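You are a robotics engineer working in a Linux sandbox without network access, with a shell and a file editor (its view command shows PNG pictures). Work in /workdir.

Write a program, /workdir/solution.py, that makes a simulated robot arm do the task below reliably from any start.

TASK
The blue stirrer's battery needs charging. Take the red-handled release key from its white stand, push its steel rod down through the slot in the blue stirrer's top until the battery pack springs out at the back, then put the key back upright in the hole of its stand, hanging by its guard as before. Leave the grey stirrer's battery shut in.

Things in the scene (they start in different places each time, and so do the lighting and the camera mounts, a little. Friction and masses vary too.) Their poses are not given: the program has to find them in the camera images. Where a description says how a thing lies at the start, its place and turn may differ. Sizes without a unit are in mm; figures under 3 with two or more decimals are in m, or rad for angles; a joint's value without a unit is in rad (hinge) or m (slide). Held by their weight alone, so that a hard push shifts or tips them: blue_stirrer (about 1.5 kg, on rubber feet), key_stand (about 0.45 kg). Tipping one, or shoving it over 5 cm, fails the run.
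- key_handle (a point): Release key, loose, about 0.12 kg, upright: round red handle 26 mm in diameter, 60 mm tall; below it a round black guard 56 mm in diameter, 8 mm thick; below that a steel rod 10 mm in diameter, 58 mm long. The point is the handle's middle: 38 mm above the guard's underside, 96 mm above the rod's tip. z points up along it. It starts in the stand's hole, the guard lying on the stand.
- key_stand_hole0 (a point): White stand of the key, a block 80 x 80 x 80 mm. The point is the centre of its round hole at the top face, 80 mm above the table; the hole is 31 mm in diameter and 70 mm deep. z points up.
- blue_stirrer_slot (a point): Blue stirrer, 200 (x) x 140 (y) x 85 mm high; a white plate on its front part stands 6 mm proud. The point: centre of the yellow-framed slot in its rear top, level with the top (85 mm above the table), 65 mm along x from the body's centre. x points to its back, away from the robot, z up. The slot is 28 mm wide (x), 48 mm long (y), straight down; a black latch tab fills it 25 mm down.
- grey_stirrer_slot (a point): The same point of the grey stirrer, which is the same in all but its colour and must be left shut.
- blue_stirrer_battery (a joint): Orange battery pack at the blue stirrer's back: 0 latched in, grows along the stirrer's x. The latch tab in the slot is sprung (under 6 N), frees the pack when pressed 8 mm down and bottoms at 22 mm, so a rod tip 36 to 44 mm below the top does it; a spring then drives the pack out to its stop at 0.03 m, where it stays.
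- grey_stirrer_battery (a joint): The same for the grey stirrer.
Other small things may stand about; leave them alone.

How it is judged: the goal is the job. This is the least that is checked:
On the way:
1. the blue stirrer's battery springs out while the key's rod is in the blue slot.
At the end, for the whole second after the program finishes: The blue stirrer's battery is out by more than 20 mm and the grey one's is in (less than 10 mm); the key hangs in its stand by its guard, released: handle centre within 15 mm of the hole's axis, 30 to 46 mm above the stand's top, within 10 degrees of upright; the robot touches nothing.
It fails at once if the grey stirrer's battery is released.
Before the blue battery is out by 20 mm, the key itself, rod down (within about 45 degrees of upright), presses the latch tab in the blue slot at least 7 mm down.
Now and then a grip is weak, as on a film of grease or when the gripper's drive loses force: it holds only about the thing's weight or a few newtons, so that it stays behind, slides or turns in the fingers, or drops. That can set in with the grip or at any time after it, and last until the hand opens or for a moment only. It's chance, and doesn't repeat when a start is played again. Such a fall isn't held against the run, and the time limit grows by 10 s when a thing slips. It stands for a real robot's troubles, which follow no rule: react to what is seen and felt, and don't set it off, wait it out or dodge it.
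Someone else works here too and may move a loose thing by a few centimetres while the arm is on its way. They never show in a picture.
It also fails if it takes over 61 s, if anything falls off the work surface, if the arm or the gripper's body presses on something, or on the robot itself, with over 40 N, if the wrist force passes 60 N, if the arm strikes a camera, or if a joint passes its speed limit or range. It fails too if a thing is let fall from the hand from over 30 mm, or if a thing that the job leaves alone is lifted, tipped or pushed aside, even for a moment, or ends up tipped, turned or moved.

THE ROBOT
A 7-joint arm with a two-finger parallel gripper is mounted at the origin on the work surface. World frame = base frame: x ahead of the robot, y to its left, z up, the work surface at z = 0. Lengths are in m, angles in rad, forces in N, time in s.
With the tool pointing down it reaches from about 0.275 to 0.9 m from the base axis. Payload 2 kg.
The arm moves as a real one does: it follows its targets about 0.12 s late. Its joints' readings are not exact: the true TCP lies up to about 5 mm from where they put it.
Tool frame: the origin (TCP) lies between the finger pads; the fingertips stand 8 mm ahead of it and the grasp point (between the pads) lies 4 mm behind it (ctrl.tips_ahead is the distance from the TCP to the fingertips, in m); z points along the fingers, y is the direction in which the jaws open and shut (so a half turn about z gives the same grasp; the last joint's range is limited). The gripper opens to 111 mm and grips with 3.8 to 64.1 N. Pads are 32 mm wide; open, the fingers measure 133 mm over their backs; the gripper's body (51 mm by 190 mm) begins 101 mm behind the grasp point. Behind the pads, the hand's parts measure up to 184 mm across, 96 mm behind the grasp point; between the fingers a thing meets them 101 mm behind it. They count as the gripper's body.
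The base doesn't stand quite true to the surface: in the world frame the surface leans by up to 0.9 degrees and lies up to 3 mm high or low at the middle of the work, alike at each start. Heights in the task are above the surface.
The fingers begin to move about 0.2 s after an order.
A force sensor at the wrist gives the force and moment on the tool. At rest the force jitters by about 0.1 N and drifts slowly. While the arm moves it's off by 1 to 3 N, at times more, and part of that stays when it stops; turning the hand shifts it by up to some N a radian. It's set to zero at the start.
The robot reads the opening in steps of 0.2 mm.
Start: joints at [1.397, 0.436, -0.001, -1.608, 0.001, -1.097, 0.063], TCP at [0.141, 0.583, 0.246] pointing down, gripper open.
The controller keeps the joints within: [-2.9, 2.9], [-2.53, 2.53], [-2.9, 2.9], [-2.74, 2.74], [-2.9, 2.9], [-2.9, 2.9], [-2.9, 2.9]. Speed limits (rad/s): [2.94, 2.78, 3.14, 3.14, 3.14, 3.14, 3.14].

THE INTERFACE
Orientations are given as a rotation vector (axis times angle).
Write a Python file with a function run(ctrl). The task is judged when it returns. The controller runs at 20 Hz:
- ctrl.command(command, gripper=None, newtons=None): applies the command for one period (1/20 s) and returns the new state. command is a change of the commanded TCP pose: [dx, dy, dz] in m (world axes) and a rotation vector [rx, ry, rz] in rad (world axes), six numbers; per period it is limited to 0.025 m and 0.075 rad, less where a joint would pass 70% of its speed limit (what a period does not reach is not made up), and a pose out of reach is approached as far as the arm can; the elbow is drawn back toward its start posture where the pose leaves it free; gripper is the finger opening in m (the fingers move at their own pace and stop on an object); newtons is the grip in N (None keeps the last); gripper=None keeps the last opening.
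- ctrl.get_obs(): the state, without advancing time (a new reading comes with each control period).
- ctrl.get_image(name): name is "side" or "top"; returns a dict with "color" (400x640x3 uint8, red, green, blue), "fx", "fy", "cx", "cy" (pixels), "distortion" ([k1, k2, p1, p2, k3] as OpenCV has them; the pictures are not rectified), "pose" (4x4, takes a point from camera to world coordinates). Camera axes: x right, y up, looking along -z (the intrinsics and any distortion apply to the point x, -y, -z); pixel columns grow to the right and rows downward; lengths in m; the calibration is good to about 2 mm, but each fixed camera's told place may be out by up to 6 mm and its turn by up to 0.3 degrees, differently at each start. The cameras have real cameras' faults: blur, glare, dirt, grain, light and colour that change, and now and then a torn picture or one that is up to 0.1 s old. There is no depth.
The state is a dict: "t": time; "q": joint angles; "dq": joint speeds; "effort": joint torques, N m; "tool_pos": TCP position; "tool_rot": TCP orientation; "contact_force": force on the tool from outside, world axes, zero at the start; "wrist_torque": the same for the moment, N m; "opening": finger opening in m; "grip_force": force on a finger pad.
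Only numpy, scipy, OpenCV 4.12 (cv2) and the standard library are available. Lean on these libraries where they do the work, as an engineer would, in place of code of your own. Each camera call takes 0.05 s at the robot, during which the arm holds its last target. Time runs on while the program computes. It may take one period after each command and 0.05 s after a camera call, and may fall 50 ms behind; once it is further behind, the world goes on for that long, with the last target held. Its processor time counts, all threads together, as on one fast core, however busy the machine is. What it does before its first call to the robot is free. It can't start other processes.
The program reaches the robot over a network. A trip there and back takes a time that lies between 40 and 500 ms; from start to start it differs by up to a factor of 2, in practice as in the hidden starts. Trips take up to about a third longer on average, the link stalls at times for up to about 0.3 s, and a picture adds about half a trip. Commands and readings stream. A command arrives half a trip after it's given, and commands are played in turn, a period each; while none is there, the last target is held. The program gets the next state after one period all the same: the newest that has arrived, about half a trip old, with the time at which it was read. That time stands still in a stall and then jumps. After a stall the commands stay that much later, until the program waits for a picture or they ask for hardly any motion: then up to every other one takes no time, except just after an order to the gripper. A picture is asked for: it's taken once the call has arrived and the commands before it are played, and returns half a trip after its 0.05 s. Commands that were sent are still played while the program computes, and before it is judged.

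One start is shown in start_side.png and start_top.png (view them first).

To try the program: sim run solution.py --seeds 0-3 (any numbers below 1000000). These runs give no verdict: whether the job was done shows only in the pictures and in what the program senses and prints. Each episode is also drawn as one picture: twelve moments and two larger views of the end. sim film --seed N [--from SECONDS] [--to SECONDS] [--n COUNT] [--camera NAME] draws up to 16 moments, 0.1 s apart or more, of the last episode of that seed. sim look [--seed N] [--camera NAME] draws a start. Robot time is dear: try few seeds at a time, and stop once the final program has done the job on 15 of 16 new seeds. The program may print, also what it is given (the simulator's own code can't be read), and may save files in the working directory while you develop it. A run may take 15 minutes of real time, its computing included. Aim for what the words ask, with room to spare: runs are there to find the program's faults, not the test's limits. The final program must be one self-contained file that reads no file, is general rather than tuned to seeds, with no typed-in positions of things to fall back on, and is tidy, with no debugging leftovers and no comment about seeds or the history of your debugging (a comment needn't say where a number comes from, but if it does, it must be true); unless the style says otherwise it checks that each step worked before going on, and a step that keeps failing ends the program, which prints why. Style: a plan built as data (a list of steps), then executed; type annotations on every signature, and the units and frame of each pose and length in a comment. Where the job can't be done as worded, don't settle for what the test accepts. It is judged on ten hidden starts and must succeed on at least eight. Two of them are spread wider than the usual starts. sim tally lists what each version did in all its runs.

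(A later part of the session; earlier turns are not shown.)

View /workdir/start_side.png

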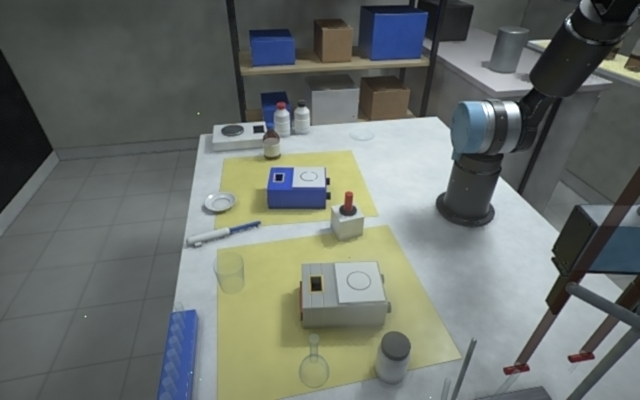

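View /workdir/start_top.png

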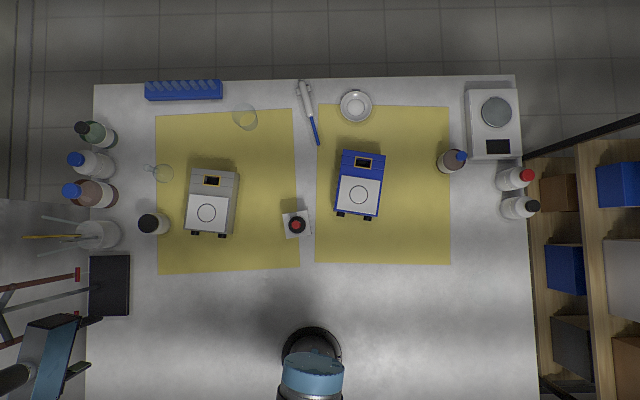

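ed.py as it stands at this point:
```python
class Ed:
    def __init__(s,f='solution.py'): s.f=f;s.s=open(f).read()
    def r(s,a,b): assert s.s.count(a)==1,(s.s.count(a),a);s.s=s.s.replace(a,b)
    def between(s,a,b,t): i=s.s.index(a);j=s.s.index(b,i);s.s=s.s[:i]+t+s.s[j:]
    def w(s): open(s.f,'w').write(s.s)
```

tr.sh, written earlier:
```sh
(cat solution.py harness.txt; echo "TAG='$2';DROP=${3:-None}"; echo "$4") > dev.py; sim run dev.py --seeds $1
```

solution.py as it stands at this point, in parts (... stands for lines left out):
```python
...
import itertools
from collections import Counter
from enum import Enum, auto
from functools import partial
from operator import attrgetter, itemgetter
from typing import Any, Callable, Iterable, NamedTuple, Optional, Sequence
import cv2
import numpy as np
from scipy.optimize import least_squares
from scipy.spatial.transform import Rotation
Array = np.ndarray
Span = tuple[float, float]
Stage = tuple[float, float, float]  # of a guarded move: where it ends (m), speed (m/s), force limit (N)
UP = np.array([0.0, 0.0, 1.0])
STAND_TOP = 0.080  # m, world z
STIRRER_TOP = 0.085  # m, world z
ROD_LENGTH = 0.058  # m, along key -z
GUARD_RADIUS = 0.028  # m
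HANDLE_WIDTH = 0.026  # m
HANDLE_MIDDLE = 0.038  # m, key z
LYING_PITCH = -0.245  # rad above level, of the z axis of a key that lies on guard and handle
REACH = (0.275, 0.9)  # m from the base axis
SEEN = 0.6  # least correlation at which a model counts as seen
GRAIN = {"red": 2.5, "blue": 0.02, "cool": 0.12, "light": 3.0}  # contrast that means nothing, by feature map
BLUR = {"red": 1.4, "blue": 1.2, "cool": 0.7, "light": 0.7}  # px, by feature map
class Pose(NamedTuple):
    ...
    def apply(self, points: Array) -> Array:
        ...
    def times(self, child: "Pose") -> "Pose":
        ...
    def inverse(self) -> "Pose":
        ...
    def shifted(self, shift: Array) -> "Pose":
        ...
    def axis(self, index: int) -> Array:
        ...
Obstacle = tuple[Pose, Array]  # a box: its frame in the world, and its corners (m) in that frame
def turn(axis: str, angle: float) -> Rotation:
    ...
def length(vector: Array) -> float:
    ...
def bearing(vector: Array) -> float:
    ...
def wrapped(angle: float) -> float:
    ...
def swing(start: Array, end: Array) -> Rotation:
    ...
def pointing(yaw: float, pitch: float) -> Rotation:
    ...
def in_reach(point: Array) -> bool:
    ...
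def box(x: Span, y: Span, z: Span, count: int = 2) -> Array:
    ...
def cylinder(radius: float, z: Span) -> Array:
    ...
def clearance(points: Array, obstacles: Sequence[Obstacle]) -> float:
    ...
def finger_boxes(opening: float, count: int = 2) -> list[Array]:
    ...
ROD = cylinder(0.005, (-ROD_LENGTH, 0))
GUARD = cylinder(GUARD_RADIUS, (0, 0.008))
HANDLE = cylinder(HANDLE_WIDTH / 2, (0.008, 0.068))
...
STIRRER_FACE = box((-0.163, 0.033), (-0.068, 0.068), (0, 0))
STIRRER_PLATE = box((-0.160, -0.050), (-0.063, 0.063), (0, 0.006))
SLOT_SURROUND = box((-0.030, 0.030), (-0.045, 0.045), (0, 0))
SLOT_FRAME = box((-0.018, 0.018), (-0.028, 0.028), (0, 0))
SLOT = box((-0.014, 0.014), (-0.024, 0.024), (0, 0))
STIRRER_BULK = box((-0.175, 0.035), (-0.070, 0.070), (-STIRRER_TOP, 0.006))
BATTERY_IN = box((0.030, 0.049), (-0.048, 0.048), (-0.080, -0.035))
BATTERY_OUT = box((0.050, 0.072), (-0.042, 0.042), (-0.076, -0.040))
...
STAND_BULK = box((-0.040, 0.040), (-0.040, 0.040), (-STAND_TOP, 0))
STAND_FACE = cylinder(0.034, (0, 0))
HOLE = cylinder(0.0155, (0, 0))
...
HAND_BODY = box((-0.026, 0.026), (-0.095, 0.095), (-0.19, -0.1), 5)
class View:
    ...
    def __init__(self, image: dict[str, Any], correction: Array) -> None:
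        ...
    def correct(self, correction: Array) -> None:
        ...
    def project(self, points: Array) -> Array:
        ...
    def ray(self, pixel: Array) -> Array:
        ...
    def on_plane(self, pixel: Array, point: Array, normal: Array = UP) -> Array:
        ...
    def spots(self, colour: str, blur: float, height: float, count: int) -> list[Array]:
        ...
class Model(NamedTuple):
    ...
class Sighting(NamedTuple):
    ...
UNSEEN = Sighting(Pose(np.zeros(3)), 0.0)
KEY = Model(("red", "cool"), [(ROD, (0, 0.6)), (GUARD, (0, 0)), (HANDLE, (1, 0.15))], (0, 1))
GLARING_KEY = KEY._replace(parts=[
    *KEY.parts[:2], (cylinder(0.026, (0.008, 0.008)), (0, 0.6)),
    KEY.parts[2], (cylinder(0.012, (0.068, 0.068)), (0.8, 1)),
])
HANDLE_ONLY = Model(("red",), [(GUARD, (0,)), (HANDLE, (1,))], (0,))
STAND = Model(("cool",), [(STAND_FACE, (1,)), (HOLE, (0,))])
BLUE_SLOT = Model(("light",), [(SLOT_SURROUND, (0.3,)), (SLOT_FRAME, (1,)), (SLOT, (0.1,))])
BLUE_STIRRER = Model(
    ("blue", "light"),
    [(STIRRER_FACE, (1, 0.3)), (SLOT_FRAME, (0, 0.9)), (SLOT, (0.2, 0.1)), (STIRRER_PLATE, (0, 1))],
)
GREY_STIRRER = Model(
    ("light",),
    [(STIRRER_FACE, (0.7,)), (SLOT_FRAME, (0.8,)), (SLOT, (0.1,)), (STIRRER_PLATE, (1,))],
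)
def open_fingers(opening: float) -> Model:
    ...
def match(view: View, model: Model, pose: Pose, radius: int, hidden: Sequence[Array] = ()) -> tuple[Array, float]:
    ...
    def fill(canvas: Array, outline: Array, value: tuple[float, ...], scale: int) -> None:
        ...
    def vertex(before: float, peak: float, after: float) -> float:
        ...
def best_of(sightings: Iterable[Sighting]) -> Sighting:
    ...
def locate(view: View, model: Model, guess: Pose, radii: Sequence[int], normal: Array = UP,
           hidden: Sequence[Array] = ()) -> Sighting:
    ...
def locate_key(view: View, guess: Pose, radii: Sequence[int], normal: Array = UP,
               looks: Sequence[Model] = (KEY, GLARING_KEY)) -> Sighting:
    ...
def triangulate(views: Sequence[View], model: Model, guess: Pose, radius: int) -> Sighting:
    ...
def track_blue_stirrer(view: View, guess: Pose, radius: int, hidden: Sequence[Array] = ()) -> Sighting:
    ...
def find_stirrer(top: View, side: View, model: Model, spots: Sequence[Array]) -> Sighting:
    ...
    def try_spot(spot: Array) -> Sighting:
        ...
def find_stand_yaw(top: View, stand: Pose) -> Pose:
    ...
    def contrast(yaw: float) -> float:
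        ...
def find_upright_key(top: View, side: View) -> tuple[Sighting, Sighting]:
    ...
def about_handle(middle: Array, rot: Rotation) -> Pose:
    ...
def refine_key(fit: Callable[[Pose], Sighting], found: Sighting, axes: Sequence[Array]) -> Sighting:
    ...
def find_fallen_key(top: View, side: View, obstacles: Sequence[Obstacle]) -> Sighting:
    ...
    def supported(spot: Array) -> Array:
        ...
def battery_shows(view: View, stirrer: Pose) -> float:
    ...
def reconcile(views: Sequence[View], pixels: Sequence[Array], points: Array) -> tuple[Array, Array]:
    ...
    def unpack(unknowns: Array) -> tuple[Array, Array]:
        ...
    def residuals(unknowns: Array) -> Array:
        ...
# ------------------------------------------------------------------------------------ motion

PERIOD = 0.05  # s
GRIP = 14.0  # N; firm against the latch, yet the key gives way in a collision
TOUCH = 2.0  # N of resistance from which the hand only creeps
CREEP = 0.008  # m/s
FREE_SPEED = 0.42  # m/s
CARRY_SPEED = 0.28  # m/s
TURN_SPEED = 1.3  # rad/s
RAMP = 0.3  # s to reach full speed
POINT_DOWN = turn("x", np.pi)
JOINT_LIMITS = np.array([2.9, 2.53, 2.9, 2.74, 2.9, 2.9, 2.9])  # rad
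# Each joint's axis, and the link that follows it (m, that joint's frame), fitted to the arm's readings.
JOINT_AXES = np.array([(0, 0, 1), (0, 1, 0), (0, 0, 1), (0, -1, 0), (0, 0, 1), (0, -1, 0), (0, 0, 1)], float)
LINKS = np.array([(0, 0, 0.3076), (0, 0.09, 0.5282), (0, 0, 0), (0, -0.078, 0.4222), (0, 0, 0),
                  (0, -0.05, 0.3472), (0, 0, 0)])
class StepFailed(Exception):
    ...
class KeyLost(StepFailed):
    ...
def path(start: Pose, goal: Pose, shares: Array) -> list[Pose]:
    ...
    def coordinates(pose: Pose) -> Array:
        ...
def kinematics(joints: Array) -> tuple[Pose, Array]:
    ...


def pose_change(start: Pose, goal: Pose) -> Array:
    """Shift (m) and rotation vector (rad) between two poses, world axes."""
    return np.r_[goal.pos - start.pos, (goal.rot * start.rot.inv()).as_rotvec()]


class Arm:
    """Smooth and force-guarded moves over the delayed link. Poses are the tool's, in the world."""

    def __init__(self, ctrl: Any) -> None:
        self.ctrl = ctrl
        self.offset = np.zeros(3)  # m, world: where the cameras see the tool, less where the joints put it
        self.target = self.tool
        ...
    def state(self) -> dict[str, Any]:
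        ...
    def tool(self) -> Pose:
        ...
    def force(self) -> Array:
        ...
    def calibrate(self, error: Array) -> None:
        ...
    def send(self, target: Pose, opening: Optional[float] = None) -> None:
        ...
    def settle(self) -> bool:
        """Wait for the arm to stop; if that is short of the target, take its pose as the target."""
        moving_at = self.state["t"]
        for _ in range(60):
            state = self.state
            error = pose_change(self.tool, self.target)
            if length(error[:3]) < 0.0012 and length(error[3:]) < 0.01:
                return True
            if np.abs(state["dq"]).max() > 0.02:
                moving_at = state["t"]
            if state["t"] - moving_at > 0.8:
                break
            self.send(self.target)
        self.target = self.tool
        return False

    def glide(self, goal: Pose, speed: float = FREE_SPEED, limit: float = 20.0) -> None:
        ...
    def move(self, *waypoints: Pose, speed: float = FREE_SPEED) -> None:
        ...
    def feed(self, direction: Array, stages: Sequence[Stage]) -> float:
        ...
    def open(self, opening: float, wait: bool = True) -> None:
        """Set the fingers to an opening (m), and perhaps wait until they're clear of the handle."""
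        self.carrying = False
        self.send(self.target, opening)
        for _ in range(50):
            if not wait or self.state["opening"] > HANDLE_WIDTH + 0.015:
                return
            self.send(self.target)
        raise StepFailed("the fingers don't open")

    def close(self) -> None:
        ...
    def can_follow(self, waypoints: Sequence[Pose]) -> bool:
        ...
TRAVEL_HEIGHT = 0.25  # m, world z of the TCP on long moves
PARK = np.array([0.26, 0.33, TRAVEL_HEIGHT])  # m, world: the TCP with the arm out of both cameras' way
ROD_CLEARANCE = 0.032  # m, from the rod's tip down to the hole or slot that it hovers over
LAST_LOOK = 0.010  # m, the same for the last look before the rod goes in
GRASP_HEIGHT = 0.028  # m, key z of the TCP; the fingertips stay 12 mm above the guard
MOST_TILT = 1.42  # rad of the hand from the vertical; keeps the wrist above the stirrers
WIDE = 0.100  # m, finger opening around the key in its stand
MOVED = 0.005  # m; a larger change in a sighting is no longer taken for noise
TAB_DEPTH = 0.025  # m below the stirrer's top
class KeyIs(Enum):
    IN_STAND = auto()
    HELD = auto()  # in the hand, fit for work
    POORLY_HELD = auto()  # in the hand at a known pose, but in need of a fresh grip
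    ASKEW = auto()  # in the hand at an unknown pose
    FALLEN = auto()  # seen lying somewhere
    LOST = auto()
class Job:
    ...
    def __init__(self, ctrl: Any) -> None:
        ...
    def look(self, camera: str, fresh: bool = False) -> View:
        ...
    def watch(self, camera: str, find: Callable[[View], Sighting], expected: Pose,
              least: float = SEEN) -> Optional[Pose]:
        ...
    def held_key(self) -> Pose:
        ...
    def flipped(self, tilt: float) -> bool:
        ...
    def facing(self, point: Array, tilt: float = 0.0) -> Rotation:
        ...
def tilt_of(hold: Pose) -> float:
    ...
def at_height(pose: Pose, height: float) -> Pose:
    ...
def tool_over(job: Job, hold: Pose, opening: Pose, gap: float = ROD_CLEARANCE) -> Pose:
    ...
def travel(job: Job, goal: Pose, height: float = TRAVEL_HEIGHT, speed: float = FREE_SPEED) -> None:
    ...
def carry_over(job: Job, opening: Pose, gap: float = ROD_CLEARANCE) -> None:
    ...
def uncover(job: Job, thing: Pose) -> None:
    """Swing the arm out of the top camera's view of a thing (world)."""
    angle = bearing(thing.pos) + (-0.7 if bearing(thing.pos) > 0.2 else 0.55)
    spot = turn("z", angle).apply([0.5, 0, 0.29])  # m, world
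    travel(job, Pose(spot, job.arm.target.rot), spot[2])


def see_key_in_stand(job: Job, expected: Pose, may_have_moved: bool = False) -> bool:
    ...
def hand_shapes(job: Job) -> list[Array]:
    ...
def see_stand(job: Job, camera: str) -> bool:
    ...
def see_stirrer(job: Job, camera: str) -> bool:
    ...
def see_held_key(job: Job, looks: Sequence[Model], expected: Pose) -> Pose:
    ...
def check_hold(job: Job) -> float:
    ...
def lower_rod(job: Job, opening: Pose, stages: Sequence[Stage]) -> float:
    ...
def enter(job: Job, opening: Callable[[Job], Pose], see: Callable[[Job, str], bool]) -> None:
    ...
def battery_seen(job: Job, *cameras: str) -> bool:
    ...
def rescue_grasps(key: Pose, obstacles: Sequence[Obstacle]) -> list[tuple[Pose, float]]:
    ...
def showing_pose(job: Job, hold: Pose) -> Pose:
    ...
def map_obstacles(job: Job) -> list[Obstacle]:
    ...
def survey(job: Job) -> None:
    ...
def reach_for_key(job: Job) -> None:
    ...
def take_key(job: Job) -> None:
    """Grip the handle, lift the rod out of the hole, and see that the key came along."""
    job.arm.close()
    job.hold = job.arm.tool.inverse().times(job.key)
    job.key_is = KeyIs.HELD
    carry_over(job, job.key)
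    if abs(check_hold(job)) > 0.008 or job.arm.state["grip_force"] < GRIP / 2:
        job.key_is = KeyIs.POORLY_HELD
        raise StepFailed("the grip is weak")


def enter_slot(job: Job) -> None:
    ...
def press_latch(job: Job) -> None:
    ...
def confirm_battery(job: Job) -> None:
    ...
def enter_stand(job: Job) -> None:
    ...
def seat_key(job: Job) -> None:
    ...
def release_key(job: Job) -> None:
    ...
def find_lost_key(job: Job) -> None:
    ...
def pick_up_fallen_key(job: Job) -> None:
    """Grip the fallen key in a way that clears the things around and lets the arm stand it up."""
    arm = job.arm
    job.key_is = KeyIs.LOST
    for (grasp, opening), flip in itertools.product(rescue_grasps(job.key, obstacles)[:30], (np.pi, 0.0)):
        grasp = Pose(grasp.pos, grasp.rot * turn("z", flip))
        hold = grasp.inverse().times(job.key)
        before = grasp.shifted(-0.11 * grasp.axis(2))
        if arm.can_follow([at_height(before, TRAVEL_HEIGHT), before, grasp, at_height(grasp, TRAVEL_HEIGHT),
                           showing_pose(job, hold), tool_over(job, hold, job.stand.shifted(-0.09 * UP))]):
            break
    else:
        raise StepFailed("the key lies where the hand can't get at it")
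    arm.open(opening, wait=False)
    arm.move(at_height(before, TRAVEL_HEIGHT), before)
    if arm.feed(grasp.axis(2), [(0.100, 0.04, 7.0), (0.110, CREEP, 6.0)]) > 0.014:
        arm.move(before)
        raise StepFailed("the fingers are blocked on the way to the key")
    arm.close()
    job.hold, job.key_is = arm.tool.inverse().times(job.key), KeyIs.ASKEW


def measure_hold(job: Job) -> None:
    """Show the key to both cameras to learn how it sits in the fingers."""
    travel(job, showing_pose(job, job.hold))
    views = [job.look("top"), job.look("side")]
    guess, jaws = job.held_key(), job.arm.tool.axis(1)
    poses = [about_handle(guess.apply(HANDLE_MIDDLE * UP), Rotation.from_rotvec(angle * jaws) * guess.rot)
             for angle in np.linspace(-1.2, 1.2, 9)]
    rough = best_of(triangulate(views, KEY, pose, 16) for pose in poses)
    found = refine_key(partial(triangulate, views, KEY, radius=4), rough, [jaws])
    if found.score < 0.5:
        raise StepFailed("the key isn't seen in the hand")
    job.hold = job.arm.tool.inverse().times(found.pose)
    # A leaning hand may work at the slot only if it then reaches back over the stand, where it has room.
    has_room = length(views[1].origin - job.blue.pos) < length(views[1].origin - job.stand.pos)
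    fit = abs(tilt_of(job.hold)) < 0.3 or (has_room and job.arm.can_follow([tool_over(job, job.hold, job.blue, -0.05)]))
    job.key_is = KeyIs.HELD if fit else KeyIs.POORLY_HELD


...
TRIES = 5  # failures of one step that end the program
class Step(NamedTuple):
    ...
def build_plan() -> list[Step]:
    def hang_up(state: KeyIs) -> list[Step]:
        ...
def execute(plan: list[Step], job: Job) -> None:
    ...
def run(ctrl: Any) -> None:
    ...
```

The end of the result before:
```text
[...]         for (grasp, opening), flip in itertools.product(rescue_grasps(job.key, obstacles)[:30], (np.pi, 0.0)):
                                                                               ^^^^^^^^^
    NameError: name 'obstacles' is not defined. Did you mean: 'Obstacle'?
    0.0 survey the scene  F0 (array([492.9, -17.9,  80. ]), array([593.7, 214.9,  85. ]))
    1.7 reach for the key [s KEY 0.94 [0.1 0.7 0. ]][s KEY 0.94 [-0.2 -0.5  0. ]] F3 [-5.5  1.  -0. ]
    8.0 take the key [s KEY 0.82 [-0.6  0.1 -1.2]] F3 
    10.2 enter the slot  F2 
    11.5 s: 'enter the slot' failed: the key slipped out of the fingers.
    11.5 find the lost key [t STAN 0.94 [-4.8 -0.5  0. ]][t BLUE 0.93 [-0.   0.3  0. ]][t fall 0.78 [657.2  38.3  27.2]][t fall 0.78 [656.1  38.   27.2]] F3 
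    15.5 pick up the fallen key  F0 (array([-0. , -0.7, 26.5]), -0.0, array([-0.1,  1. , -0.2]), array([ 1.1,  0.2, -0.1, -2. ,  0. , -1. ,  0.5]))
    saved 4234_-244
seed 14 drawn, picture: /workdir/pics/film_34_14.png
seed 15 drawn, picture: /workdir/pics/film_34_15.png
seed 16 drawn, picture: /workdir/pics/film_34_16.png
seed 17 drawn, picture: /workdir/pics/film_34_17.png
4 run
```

```bash
cd /workdir; sed -i 's/rescue_grasps(job.key, obstacles)/rescue_grasps(job.key, job.obstacles)/; s/CARRY_SPEED = 0.28/CARRY_SPEED = 0.25/' solution.py
cat > lint.py <<'E'
import dis,builtins,ast,re,solution
src=open('solution.py').read()
def walk(c):
    for i in dis.get_instructions(c):
        if i.opname=='LOAD_GLOBAL' and not hasattr(solution,i.argval) and not hasattr(builtins,i.argval): raise SystemExit(('undefined',i.argval))
    for k in c.co_consts:
        if hasattr(k,'co_code'): walk(k)
walk(compile(src,'s','exec'))
for n in ast.walk(ast.parse(src)):
    if isinstance(n,ast.Lambda) or isinstance(n,ast.FunctionDef) and (not n.returns or any(not a.annotation and a.arg!='self' for a in n.args.args)): print('unannotated',n.lineno)
print('unused',[n for n in vars(solution) if n[0]!='_' and len(re.findall(rf'\b{n}\b',src))<2],'long',[i+1 for i,l in enumerate(src.split('\n')) if len(l)>120])
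E
python3 lint.py && bash tr.sh 14-17 d "('enter the slot',10)"
```

```text
unused ['run'] long []
seed 14: ran (51.36 s, 1.83 s of it while the program computed)
  peaks (forces smoothed over 0.04 s; joint_speed as a share of its limit): {'wrist_N': 9.0, 'joint_speed': 0.57}
  printed:
    0.0 survey the scene  F0 (array([555.1, -34.7,  80. ]), array([ 659.3, -167.3,   85. ]))
    1.8 reach for the key [s KEY 0.86 [0.1 0.7 0. ]][s KEY 0.86 [1.1 2.6 0. ]] F3 [-2.1  0.2 -0. ]
    7.8 take the key [s KEY 0.81 [ 0.6 -0.1 -2. ]] F3 
    9.9 enter the slot  F3 
    11.3 s: 'enter the slot' failed: the key slipped out of the fingers.
    11.3 find the lost key [t STAN 0.93 [-2.5 -0.3  0. ]][t BLUE 0.87 [ 0.1  0.2 -0. ]][t fall 0.89 [638.7 107.4  27.2]][t fall 0.89 [639.2 107.6  27.2]] F2 
    16.1 pick up the fallen key  F4 (array([39.5,  0.9, 22.7]), -1.1, array([ 0.5,  0.8, -0.2]), array([ 0.5,  1.2, -0. , -1. , -0.3, -1.6,  2.7]))
    25.7 measure the key in the hand  F10 (array([-3.3, -1.5, 61. ]), -0.18, array([ 0.5,  0.8, -0.2]), array([-0.8,  0.6,  0.3, -1.7,  0.8, -1.4,  0.8]))
    29.7 enter the slot [s BLUE 0.90 [-0.2 -3.   0. ]][s KEY 0.78 [0.4 0.  5.2]][s KEY 0.78 [0.4 0.  5.3]] F3 
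    35.5 press the latch [s KEY 0.97 [0.5 0.  0.1]][t STAN 0.92 [ 0.4 -0.1  0. ]] F3 ('bat', array([79.6, 66.7]), 'tab@', [27], 'to', 40)
    39.5 enter the stand [s STAN 0.91 [ 1.  -0.2  0. ]][s KEY 0.83 [-1.3  0.2 -3.6]] F4 
    44.1 seat the key [s KEY 0.82 [ 0.5 -0.1 -1.3]] F2 
    48.1 release the key [s KEY 0.86 [ 0.2  1.5 -0. ]] F7 
    Done: the blue battery is out and the key hangs in its stand.
    saved 4164_-366
seed 15: ran (51.18 s, 1.87 s of it while the program computed)
  peaks (forces smoothed over 0.04 s; joint_speed as a share of its limit): {'wrist_N': 8.76, 'joint_speed': 0.68}
  printed:
    0.0 survey the scene  F0 (array([529.8, -98.8,  80. ]), array([595.9, 351.7,  85. ]))
    1.9 reach for the key [s KEY 0.70 [0.2 0.3 0. ]][s KEY 0.68 [0.  0.2 0. ]] F4 [-3.9  0.5 -0. ]
    8.8 take the key [s KEY 0.59 [-4.5  0.6 -2.8]][s KEY 0.59 [-4.5  0.6  2.5]][s KEY 0.60 [-4.2  0.6 -2.3]] F3 
    11.9 enter the slot  F2 
    13.2 s: 'enter the slot' failed: the key slipped out of the fingers.
    13.2 find the lost key [t STAN 0.93 [-2.9  2.5  0. ]][t BLUE 0.92 [0.1 0.1 0. ]][t fall 0.90 [554.8  61.3  27.2]][t fall 0.90 [554.8  61.3  27.2]] F2 
    17.2 pick up the fallen key  F3 (array([31.9,  0. , 15.7]), -1.1, array([ 0.1,  1. , -0.2]), array([ 0.7,  1. , -0.2, -1.6, -0.4, -1.1,  2.5]))
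    25.4 measure the key in the hand  F3 (array([26.8, -1.3, 17.8]), -1.1, array([ 0.1,  1. , -0.2]), array([-0.8,  0.7,  0.2, -1.6,  0.8, -1.5,  0.8]))
    29.3 enter the slot [s BLUE 0.90 [-0.2 -0.3  0. ]][s KEY 0.72 [-4.   0.5 -1.6]] F3 
    35.8 press the latch [s KEY 0.97 [-0.1  0.   0. ]][t STAN 0.89 [-0.1 -1.5  0. ]] F4 ('bat', array([52.2, 74.7]), 'tab@', [19], 'to', 37)
    39.8 enter the stand [s STAN 0.54 [-1.   0.5  0. ]][s KEY 0.68 [ 0.2 -0.   2.3]] F2 
    45.2 seat the key  F5 
    48.0 release the key [s KEY 0.75 [ 1.5 -1.3 -0. ]] F9 
    Done: the blue battery is out and the key hangs in its stand.
    saved 3926_-322
seed 16: ran (68.87 s, 1.88 s of it while the program computed)
  peaks (forces smoothed over 0.04 s; joint_speed as a share of its limit): {'wrist_N': 18.82, 'joint_speed': 0.7}; upsets: ['blue_stirrer was moved 20 mm at 5.5 s']
  printed:
    0.0 survey the scene  F0 (array([426.7,  85. ,  80. ]), array([ 509.6, -164.5,   85. ]))
    1.7 reach for the key [s KEY 0.84 [-0.1  0.1  0. ]][s KEY 0.85 [0.9 0.4 0. ]] F3 [-1.1  0.4 -0. ]
    6.6 take the key [s KEY 0.78 [ 0.3 -0.1 -0.5]] F5 
    9.1 enter the slot  F3 
    10.4 s: 'enter the slot' failed: the key slipped out of the fingers.
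    10.4 find the lost key [t STAN 0.90 [-1.8 -5.2  0. ]][t STAN 0.90 [-1.4 -5.2  0. ]][t BLUE 0.92 [19.5 -3.8  0. ]][t BLUE 0.92 [19.6 -3.8  0. ]][t fall 0.79 [595.5 -20.2  27.2]][t fall 0.79 [595.6 -19.9  27.2]] F3 
    15.3 pick up the fallen key  F3 (array([37. ,  0.1,  3.5]), -1.4, array([-0.3, -0.9, -0.2]), array([-0.4,  0.7,  0.2, -1.8,  0.5, -0.6, -1.9]))
    25.9 measure the key in the hand  F5 (array([33.8, -1.9, 10.6]), -1.4, array([-0.3, -0.9, -0.2]), array([-0.7,  0.6,  0.1, -2.2,  1.2, -1.5,  0.3]))
    30.6 enter the stand [s STAN 0.76 [0.1 1.  0. ]][s KEY 0.80 [ 0.5 -0.2  2.9]] F2 
    33.9 seat the key [s KEY 0.77 [-2.3  0.8  2.9]] F2 
    38.1 release the key [s KEY 0.86 [ 2.  -1.3 -0. ]] F3 
    39.8 reach for the key [s KEY 0.85 [1.1 0.9 0. ]][s KEY 0.85 [ 0.  -0.2  0. ]] F2 [-1.2  0.4 -0. ]
    47.5 take the key [s KEY 0.77 [-0.3  0.1 -0.8]] F5 
    49.7 enter the slot [s BLUE 0.89 [ 0.1 -1.2  0. ]][s KEY 0.77 [ 0.3 -0.   0.5]] F3 
    54.4 press the latch [s KEY 0.94 [ 0.8 -0.1  1.4]][t STAN 0.90 [-0.1  0.   0. ]] F3 ('bat', array([ 0. , 78.1]), 'tab@', [24], 'to', 38)
    58.0 enter the stand [s STAN 0.96 [0.9 4.  0. ]][s KEY 0.78 [ 0.4 -0.1 -0.4]] F3 
    62.6 seat the key  F9 
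    65.7 release the key [s KEY 0.84 [-1.1 -1.3 -0. ]] F20 
    Done: the blue battery is out and the key hangs in its stand.
    saved 3961_-589
seed 17: ran (60.11 s, 1.88 s of it while the program computed)
  peaks (forces smoothed over 0.04 s; joint_speed as a share of its limit): {'wrist_N': 6.91, 'joint_speed': 0.66}
  printed:
    0.0 survey the scene  F0 (array([492.9, -17.9,  80. ]), array([593.7, 214.9,  85. ]))
    1.8 reach for the key [s KEY 0.94 [0.2 0.5 0. ]][s KEY 0.94 [-0.6 -0.8  0. ]] F2 [-5.5  1.  -0. ]
    8.1 take the key  F3 
    9.7 s: 'take the key' failed: the key slipped out of the fingers.
    9.7 find the lost key [s KEY 0.94 [-1.6  1.2  0. ]] F1 
    10.2 reach for the key [s KEY 0.94 [-0.   0.6  0. ]][s KEY 0.94 [-0.2 -0.7  0. ]] F2 [-5.6  1.1 -0. ]
    13.1 take the key  F3 
    14.6 s: 'take the key' failed: the key slipped out of the fingers.
    14.6 find the lost key [s KEY 0.94 [-3.7  2.6  0. ]] F2 
    15.4 reach for the key [s KEY 0.94 [0.1 0.1 0. ]][s KEY 0.94 [-0.1 -0.6  0. ]] F2 [-5.7  1.1 -0. ]
    18.2 take the key [s KEY 0.84 [-2.4  0.5 -0.7]] F4 
    20.4 enter the slot  F3 
    21.7 s: 'enter the slot' failed: the key slipped out of the fingers.
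    21.7 find the lost key [t STAN 0.94 [-4.8 -0.5  0. ]][t BLUE 0.93 [-0.   0.3  0. ]][t fall 0.76 [633.4  51.2  27.2]][t fall 0.76 [633.3  51.1  27.2]] F3 
    25.7 pick up the fallen key  F7 (array([37.2, -0.2,  3.3]), -1.4, array([ 0.1,  1. , -0.2]), array([ 0.5,  0.9, -0.2, -1.5, -0.3, -0.9,  2.2]))
    34.7 measure the key in the hand  F3 (array([32.4, -1.7,  1.9]), -1.4, array([ 0.1,  1. , -0.2]), array([-0.9,  0.7,  0.3, -1.9,  1. , -1.5,  0.6]))
    38.6 enter the slot [s BLUE 0.95 [-0.  -0.5  0. ]][s KEY 0.75 [-2.3  0.2  1.6]] F4 
    43.8 press the latch [s KEY 0.98 [-0.1  0.   0.1]][t STAN 0.81 [ 0.1 -0.2  0. ]] F3 ('bat', array([86. , 94.9]), 'tab@', [22], 'to', 37)
    48.0 enter the stand [s STAN 0.68 [ 1.6 -1.1  0. ]][s KEY 0.80 [ 3.2 -0.6  2.8]] F2 
    53.0 seat the key  F3 
    56.4 release the key [s KEY 0.93 [-0.5 -1.9 -0. ]] F5 
    Done: the blue battery is out and the key hangs in its stand.
    saved 4234_-244
seed 14 drawn, picture: /workdir/pics/film_38_14.png
seed 15 drawn, picture: /workdir/pics/film_38_15.png
seed 16 drawn, picture: /workdir/pics/film_38_16.png
seed 17 drawn, picture: /workdir/pics/film_38_17.png
4 run
```

```bash
cd /workdir; python3 - <<'E'
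import pickle,numpy as np
np.set_printoptions(suppress=True,precision=2,linewidth=200)
for f,W,k in(('4234_-244',[(8.8,9.7),(13.8,14.6)],2),('4164_-366',[(25,28)],3),('3961_-589',[(39.8,47.5)],6)):
    print(f)
    for n,o,z in pickle.load(open(f'data/rd_{f}.pkl','rb'))[0][::k]:
        if any(a<o['t']<b for a,b in W): print(round(o['t'],2),o['tool_pos']*100,o['contact_force'].round(1),round(o['opening'],4),round(o['grip_force'],1),o['q'] if k==6 else '')
E
sim film --seed 14 --from 23.5 --to 29 --n 12 --camera side
```

View /workdir/pics/film_38_17.png

```text
4234_-244
8.84 [49.88 -1.84 10.81] [-0.1  0.1  1.4] 0.0257 14.0 
8.94 [49.88 -1.84 10.81] [-0.4 -0.1  1.1] 0.0257 14.0 
9.06 [49.88 -1.84 10.81] [0.1 0.1 1.1] 0.0257 14.0 
9.16 [49.88 -1.84 10.81] [ 0.3 -0.   0.9] 0.0257 14.0 
9.25 [49.88 -1.84 10.84] [ 0.8  0.2 -1.2] 0.0257 14.0 
9.35 [49.65 -1.85 11.25] [ 0.  -0.3 -2.7] 0.0257 14.0 
9.46 [49.67 -1.83 12.68] [ 0.4 -0.  -2.1] 0.0257 14.0 
9.55 [49.75 -1.82 14.59] [-0.2 -1.  -1.7] 0.0255 14.0 
9.65 [49.86 -1.82 16.93] [-0.1 -0.8  0.4] 0.0068 0.0 
13.88 [49.68 -1.71 10.79] [-0.1 -0.2 -1.3] 0.0257 13.9 
13.98 [49.68 -1.71 10.79] [ 0.2 -0.2 -0.1] 0.0257 14.0 
14.06 [49.68 -1.71 10.8 ] [ 0.  -0.2 -0.5] 0.0257 14.0 
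14.2 [49.69 -1.71 10.8 ] [-0.  -0.3 -1. ] 0.0257 14.0 
14.28 [49.62 -1.72 10.89] [-0.1 -0.1 -1.8] 0.0257 14.0 
14.4 [49.49 -1.7  11.9 ] [-0.4  0.6 -2. ] 0.0257 14.0 
14.45 [49.53 -1.7  12.69] [ 0.2  0.5 -2.4] 0.0257 14.0 
14.58 [49.62 -1.7  15.57] [-0.8  0.2 -0.3] 0.0227 0.6 
4164_-366
25.12 [66.43 14.48  1.86] [ 0.1  0.4 -0.1] 0.038 0.0 
25.27 [66.43 14.49  1.85] [ 0.2  0.5 -0.3] 0.038 0.0 
25.38 [66.46 14.49  1.85] [ 3.2  0.7 -0.5] 0.0283 1.6 
25.57 [66.54 14.5   1.84] [ 3.6  0.7 -0.3] 0.0259 13.8 
25.73 [66.52 14.5   1.85] [ 4.2  0.9 -0.3] 0.0259 13.8 
25.87 [66.51 14.5   1.85] [ 5.   1.3 -0.2] 0.0259 13.9 
26.02 [66.51 14.5   1.85] [ 5.   1.  -0.5] 0.0259 13.9 
26.16 [66.5  14.52  1.99] [ 6.5  2.4 -3.4] 0.0259 13.9 
26.28 [66.45 14.51  3.6 ] [ 7.3  0.9 -4.7] 0.0259 14.0 
26.47 [66.2  14.35  9.79] [ 1.1 -0.5 -2.7] 0.0259 14.0 
26.62 [66.26 14.45 15.86] [ 0.9  1.8 -1. ] 0.0257 13.9 
26.77 [66.3  14.49 21.66] [ 0.1 -0.5  1. ] 0.0257 13.9 
26.92 [66.35 14.49 24.62] [-0.4 -0.3  0.8] 0.0257 13.9 
27.07 [66.16 14.34 24.48] [ 0.8  1.9 -2.4] 0.0257 13.9 
27.23 [65.3  13.27 24.09] [ 0.2  1.3 -2.9] 0.0257 13.9 
27.38 [64.19 11.26 24.73] [ 1.2 -0.1 -1.1] 0.0257 13.9 
27.52 [63.13  9.38 25.04] [-0.3  0.2 -1.3] 0.0257 13.9 
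27.67 [61.94  7.55 25.01] [ 0.5  0.5 -0.2] 0.0257 13.9 
27.82 [60.79  5.69 25.02] [-1.5 -0.1 -1. ] 0.0257 13.9 
27.97 [59.65  3.8  25.04] [-0.6  0.6 -1.7] 0.0257 13.9 
3961_-589
39.9 [42.27  7.59 20.25] [-0.1  0.7  0.4] 0.1001 0.0 [-0.87  0.75  0.29 -2.23  1.15 -1.29  0.25]
40.3 [42.4   7.48 20.06] [ 0.1  1.3 -0.1] 0.1001 0.0 [-0.86  0.71  0.27 -2.23  1.15 -1.27  0.28]
40.62 [42.4   7.51 19.58] [0.3 1.1 0.4] 0.1001 0.0 [-0.68  0.44  0.2  -2.24  1.09 -1.08  0.55]
40.91 [42.36  7.65 19.05] [0.1 1.  0.3] 0.1001 0.0 [-0.41  0.23  0.17 -2.21  0.85 -0.85  1.02]
41.19 [42.31  7.89 18.51] [-0.2  0.8 -0.5] 0.1001 0.0 [-0.12  0.17  0.16 -2.18  0.41 -0.73  1.63]
41.51 [42.44  8.38 17.95] [-0.1  1.4  0.1] 0.1001 0.0 [ 0.13  0.21  0.13 -2.13  0.05 -0.77  2.1 ]
41.79 [42.55  7.67 17.92] [-0.1  0.6  0. ] 0.1001 0.0 [ 0.14  0.21  0.1  -2.13  0.03 -0.78  2.11]
42.12 [42.53  7.82 17.83] [-0.3  0.8  0.2] 0.1001 0.0 [ 0.17  0.22  0.08 -2.12  0.04 -0.78  2.1 ]
42.4 [42.53  7.86 17.83] [-0.1  0.6  0.1] 0.1001 0.0 [ 0.18  0.22  0.06 -2.12  0.05 -0.78  2.1 ]
42.7 [42.52  7.86 17.83] [-0.1  0.5  0.3] 0.1001 0.0 [ 0.2   0.23  0.04 -2.11  0.05 -0.78  2.09]
42.99 [42.52  7.86 17.83] [-0.1  0.4  0. ] 0.1001 0.0 [ 0.21  0.23  0.03 -2.11  0.06 -0.78  2.09]
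43.31 [42.52  7.86 17.83] [-0.1  0.6 -0. ] 0.1001 0.0 [ 0.22  0.23  0.01 -2.11  0.06 -0.78  2.08]
43.62 [42.52  7.86 17.83] [-0.   0.4  0.1] 0.1001 0.0 [ 0.24  0.24 -0.   -2.11  0.07 -0.78  2.08]
43.91 [42.52  7.86 17.83] [-0.1  0.6  0.1] 0.1001 0.0 [ 0.25  0.24 -0.01 -2.1   0.07 -0.78  2.07]
44.22 [42.52  7.86 17.83] [ 0.2  0.8 -0. ] 0.1001 0.0 [ 0.25  0.24 -0.02 -2.1   0.07 -0.78  2.07]
44.52 [42.52  7.86 17.83] [-0.2  0.6 -0.1] 0.1001 0.0 [ 0.26  0.24 -0.03 -2.1   0.08 -0.78  2.07]
44.62 [42.56  7.74 17.85] [-0.8  0.5  0.5] 0.1001 0.0 [ 0.28  0.25 -0.04 -2.09  0.06 -0.79  2.09]
45.6 [42.66  7.87 17.84] [0.1 1.  0.2] 0.1001 0.0 [ 0.32  0.26 -0.06 -2.08  0.02 -0.8   2.14]
45.94 [42.8   7.97 17.8 ] [-0.1  0.8 -0. ] 0.1001 0.0 [ 0.33  0.26 -0.07 -2.08  0.02 -0.8   2.13]
46.24 [42.93  8.02 17.06] [-0.   1.2  1.2] 0.1001 0.0 [ 0.33  0.28 -0.07 -2.08  0.03 -0.78  2.13]
46.54 [42.75  7.96 14.13] [-0.2  1.2  1.1] 0.1001 0.0 [ 0.33  0.32 -0.07 -2.11  0.04 -0.71  2.12]
46.85 [42.72  7.97 11.52] [-0.3  0.5 -0.3] 0.1001 0.0 [ 0.33  0.37 -0.07 -2.14  0.04 -0.64  2.11]
47.15 [42.82  7.98 10.94] [0.3 0.8 0.3] 0.1001 0.0 [ 0.33  0.38 -0.08 -2.14  0.05 -0.62  2.11]
picture: /workdir/pics/part_0_14.png
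```

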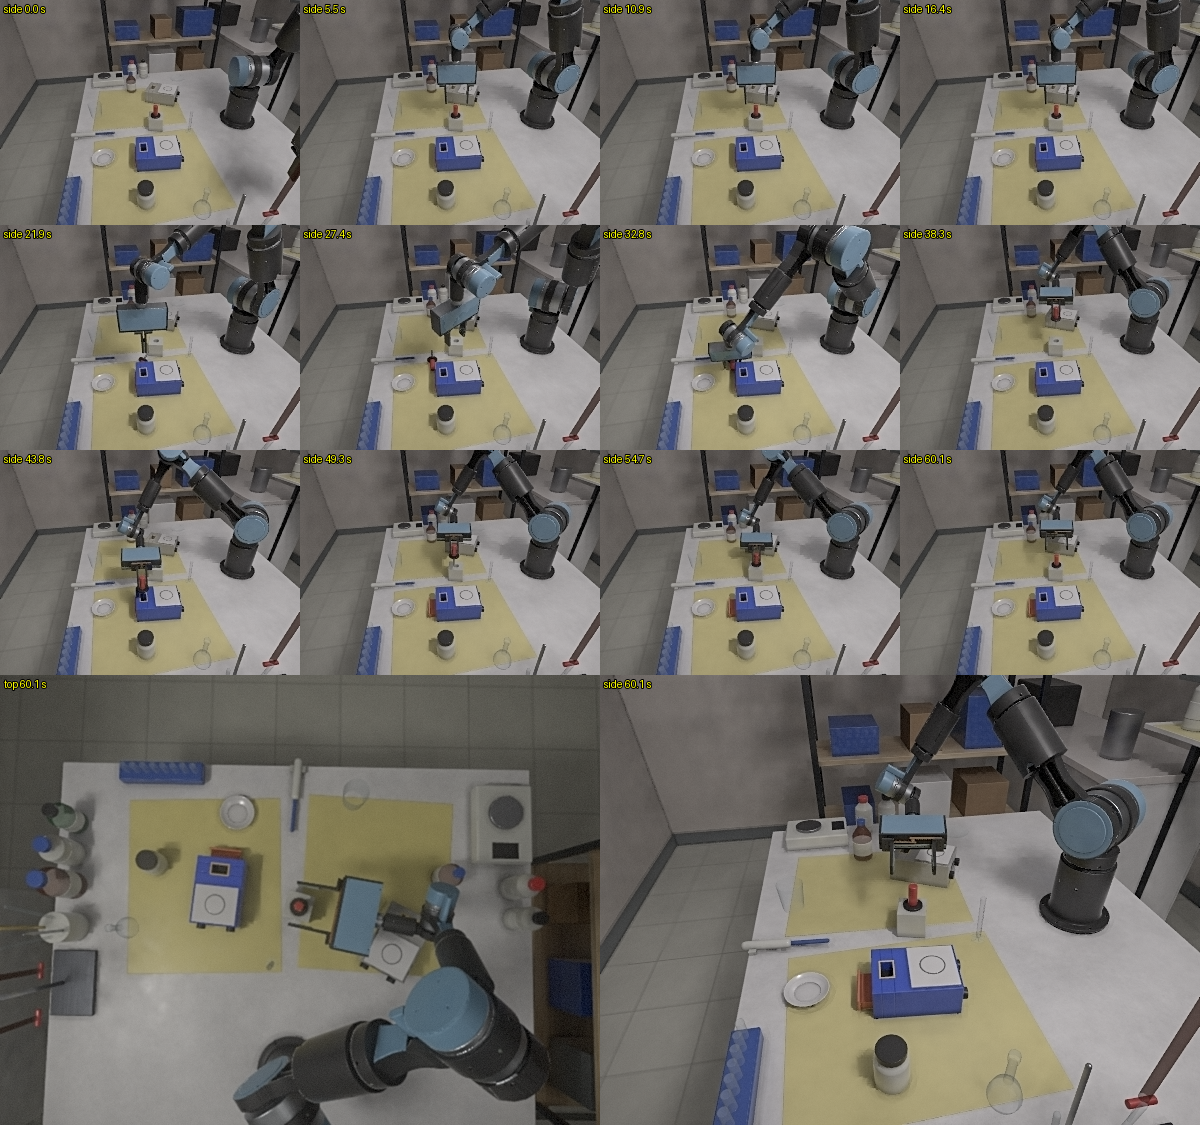

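```bash
cd /workdir; python3 - <<'E'
from ed import Ed
e=Ed()
e.between('        moving_at = self.state["t"]','''                break
            self.send(self.target)''','''        last, moving_at = self.tool, self.state["t"]
        for _ in range(60):
            if alike(self.tool, self.target, 0.0012):
                return True
            if not alike(self.tool, last, 0.0008):
                last, moving_at = self.tool, self.state["t"]
            if self.state["t"] - moving_at > 0.8:
''')
e.r('class Arm:','''def alike(one: Pose, other: Pose, tolerance: float) -> bool:
    """Whether two poses differ by under `tolerance` (m); a turn counts by its effect 0.12 m away."""
    change = pose_change(one, other)
    return max(length(change[:3]), 0.12 * length(change[3:])) < tolerance


class Arm:''')
e.r('''    arm.close()
    job.hold, job.key_is = arm.tool.inverse().times(job.key), KeyIs.ASKEW
''','''    free = arm.force
    arm.close()
    job.hold, job.key_is = arm.tool.inverse().times(job.key), KeyIs.ASKEW
    push = (arm.force - free) * [1, 1, 0]  # N, world: from a neighbour that the key now presses on
    if length(push) > TOUCH:
        arm.glide(arm.target.shifted(0.004 * push / length(push) + 0.002 * UP), CARRY_SPEED)
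''')
e.r('travel(job, showing_pose(job, job.hold))','travel(job, showing_pose(job, job.hold), speed=CARRY_SPEED)')
e.r('''                raise StepFailed("the fingers are blocked''' if False else '''    travel(job, Pose(spot, job.arm.target.rot), spot[2])''','''    travel(job, Pose(spot, job.arm.target.rot), spot[2], CARRY_SPEED)''')
e.w()
E
python3 lint.py && bash tr.sh 18-19 e "('press the latch',20)"; bash tr.sh 20-21 e "('enter the stand',14)"; bash tr.sh 12 e
```

```text
unused ['run'] long []
seed 18: ran (35.95 s, 0.68 s of it while the program computed)
  peaks (forces smoothed over 0.04 s; joint_speed as a share of its limit): {'wrist_N': 27.5, 'joint_speed': 0.35}; upsets: ['blue_stirrer was moved 35 mm at 12.5 s']
  printed:
    0.0 survey the scene  F0 (array([432.8,  46.9,  80. ]), array([ 661.2, -264.1,   85. ]))
    2.1 reach for the key [s KEY 0.91 [0.2 1.1 0. ]][s KEY 0.91 [0.7 2.7 0. ]] F2 [-2.8  0.8 -0. ]
    8.5 take the key [s KEY 0.83 [-2.3  0.6 -0.3]] F4 
    10.8 enter the slot [s BLUE 0.90 [30.  12.9  0. ]][s BLUE 0.90 [30. 13.  0.]][s KEY 0.81 [ 4.2  0.  -1.2]] F2 
    17.7 press the latch [s KEY 0.95 [-0.6 -0.  16.6]][s KEY 0.94 [-0.5 -0.  16.8]][t STAN 0.45 [ -0.6 -44.    0. ]][t STAN 0.45 [41.7 62.9  0. ]] F2 ('bat', array([ 0. , 55.3]), 'tab@', [22], 'to', 42)
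    23.2 enter the stand [s STAN 0.87 [-1.7 -3.3  0. ]][s KEY 0.83 [-4.5  1.2 -4.9]][s KEY 0.82 [-4.1  1.1 -4.9]] F3 
    29.7 seat the key [s KEY 0.82 [ 1.1 -0.3 -4.6]] F14 
    32.4 release the key [s KEY 0.92 [-1.  -1.1 -0. ]] F2 
    Done: the blue battery is out and the key hangs in its stand.
    saved 4059_-535
seed 19: ran (34.46 s, 0.62 s of it while the program computed)
  peaks (forces smoothed over 0.04 s; joint_speed as a share of its limit): {'wrist_N': 14.18, 'joint_speed': 0.35}
  printed:
    0.0 survey the scene  F0 (array([566.1, -81.2,  80. ]), array([ 490.1, -340.8,   85. ]))
    1.9 reach for the key [s KEY 0.83 [-0.1  0.   0. ]][s KEY 0.84 [ 0.  -0.1  0. ]] F5 [ 2.5 -0.3  0. ]
    8.4 take the key [s KEY 0.77 [-2.4  0.2 -0.5]] F3 
    10.5 enter the slot [s BLUE 0.92 [ 0.1 -1.2  0. ]][s KEY 0.74 [ 5.7 -0.8  3.5]][s KEY 0.74 [ 5.7 -0.8  3.5]] F4 
    17.1 press the latch [s KEY 0.92 [ 1.7 -0.2 -1. ]][t STAN 0.90 [-2.7 -0.9  0. ]] F3 ('bat', array([40.9, 76.5]), 'tab@', [26], 'to', 40)
    21.3 enter the stand [s STAN 0.94 [ 1.6 -1.7  0. ]][s KEY 0.73 [-4.8  0.5  2. ]][s KEY 0.73 [-4.7  0.5  2.1]] F3 
    27.3 seat the key  F5 
    31.0 release the key [s KEY 0.75 [-0.2  1.1 -0. ]] F14 
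    Done: the blue battery is out and the key hangs in its stand.
    saved 4188_-439
seed 18 drawn, picture: /workdir/pics/film_40_18.png
seed 19 drawn, picture: /workdir/pics/film_40_19.png
2 run
seed 20: ran (27.14 s, 0.58 s of it while the program computed)
  peaks (forces smoothed over 0.04 s; joint_speed as a share of its limit): {'wrist_N': 2.76, 'joint_speed': 0.36}; upsets: ['blue_stirrer was moved 26 mm at 5.2 s']
  printed:
    0.0 survey the scene  F0 (array([544.4, -96.3,  80. ]), array([ 544.5, -283.1,   85. ]))
    2.1 reach for the key [s KEY 0.86 [-0.1  1.1  0. ]][s KEY 0.86 [0.1 1.7 0. ]] F3 [ 0.8 -0.1  0. ]
    9.3 take the key [s KEY 0.80 [-0.4  0.1  1.6]] F3 
    11.6 enter the slot [s BLUE 0.92 [-21.   15.3   0. ]][s BLUE 0.92 [-21.   15.5   0. ]][s KEY 0.79 [ 0.8 -0.1  0.1]] F2 
    17.7 press the latch [s KEY 0.96 [-0.1  0.  -4.5]][t STAN 0.90 [1.1 3.2 0. ]] F3 ('bat', array([50.5, 64.3]), 'tab@', [26], 'to', 38)
    22.0 enter the stand  F2 
    23.8 s: 'enter the stand' failed: the key slipped out of the fingers.
    23.8 find the lost key [s KEY 0.84 [5.3 6.7 0. ]][s KEY 0.84 [5.3 6.8 0. ]] F1 
    Done: the blue battery is out and the key hangs in its stand.
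    saved 4176_-193
seed 21: ran (52.13 s, 2.22 s of it while the program computed)
  peaks (forces smoothed over 0.04 s; joint_speed as a share of its limit): {'wrist_N': 2.75, 'joint_speed': 0.63}
  printed:
    0.0 survey the scene  F0 (array([574.6,   3. ,  80. ]), array([508.4, 259.8,  85. ]))
    2.1 reach for the key [s KEY 0.93 [-0.4 -0.2  0. ]][s KEY 0.91 [0.5 0.4 0. ]] F3 [-3.8  0.4 -0. ]
    8.2 take the key [s KEY 0.83 [ 0.1 -0.  -1.9]] F3 
    10.8 enter the slot [s BLUE 0.91 [-0.2 -0.9  0. ]][s KEY 0.75 [-1.7  0.4 -1.1]] F2 
    16.0 press the latch [s KEY 0.93 [ 0.1 -0.  -0.1]][t STAN 0.94 [ 2.2 -1.2  0. ]] F3 ('bat', array([79.2, 76.2]), 'tab@', [26], 'to', 38)
    20.2 enter the stand  F3 
    21.7 s: 'enter the stand' failed: the key slipped out of the fingers.
    21.7 find the lost key [s KEY 0.89 [-7.5 53.6  0. ]][s KEY 0.89 [-7.7 53.3  0. ]][t STAN 0.62 [-19.2  42.5   0. ]][t STAN 0.61 [-19.   42.9   0. ]][t BLUE 0.91 [0.5 0.3 0. ]][t fall 0.89 [569.4  48.4  77. ]][t fall 0.89 [569.4  48.4  77. ]] F3 
    28.8 pick up the fallen key  F5 (array([ 0.1, -0. , 33.8]), -0.0, array([-0. ,  0.1,  1. ]), array([ 0.3,  0.6, -0.1, -1.8, -0. , -0.8,  1.6]))
    36.8 measure the key in the hand  F4 (array([ 0.1, -1.6, 34.9]), -0.05, array([-0. ,  0.1,  1. ]), array([-0.5,  0.5,  0.1, -1.6,  0.7, -1.3,  1. ]))
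    40.1 enter the stand [s STAN 0.81 [ 0.9 -0.6  0. ]][s KEY 0.82 [-0.6  0.1  5.2]][s KEY 0.82 [-0.7  0.1  4.3]] F2 
    44.5 seat the key [s KEY 0.87 [-2.2  0.2  2.9]] F2 
    48.7 release the key [s KEY 0.93 [ 0.7  0.6 -0. ]] F3 
    Done: the blue battery is out and the key hangs in its stand.
    saved 4172_-200
seed 20 drawn, picture: /workdir/pics/film_42_20.png
seed 21 drawn, picture: /workdir/pics/film_42_21.png
2 run
seed 12: ran (32.37 s, 0.7 s of it while the program computed)
  peaks (forces smoothed over 0.04 s; joint_speed as a share of its limit): {'wrist_N': 13.1, 'joint_speed': 0.31}
  printed:
    0.0 survey the scene  F0 (array([616.9,  71.8,  80. ]), array([ 610.5, -215.5,   85. ]))
    2.0 reach for the key [s KEY 0.76 [-0.4  0.2  0. ]][s KEY 0.77 [-0.  -0.1  0. ]] F4 [-2.8  0.1 -0. ]
    7.8 take the key [s KEY 0.76 [-0.6  0.   0.3]] F3 
    10.1 enter the slot [s BLUE 0.86 [ 0.5 -1.2  0. ]][s KEY 0.77 [ 4.  -0.1  2.3]] F2 
    15.8 press the latch [s KEY 0.94 [ 0.2 -0.  -2.7]][t STAN 0.80 [ 0.5 -1.4  0. ]] F4 ('bat', array([17. , 66.7]), 'tab@', [26], 'to', 40)
    20.0 enter the stand [s STAN 0.96 [ 1.4 -0.2  0. ]][s KEY 0.75 [-3.3  0.1  1.3]] F2 
    25.4 seat the key  F6 
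    28.9 release the key [s KEY 0.76 [-1.  -0.1 -0. ]] F12 
    Done: the blue battery is out and the key hangs in its stand.
    saved 4049_-295
seed 12 drawn, picture: /workdir/pics/film_43_12.png
1 run
```

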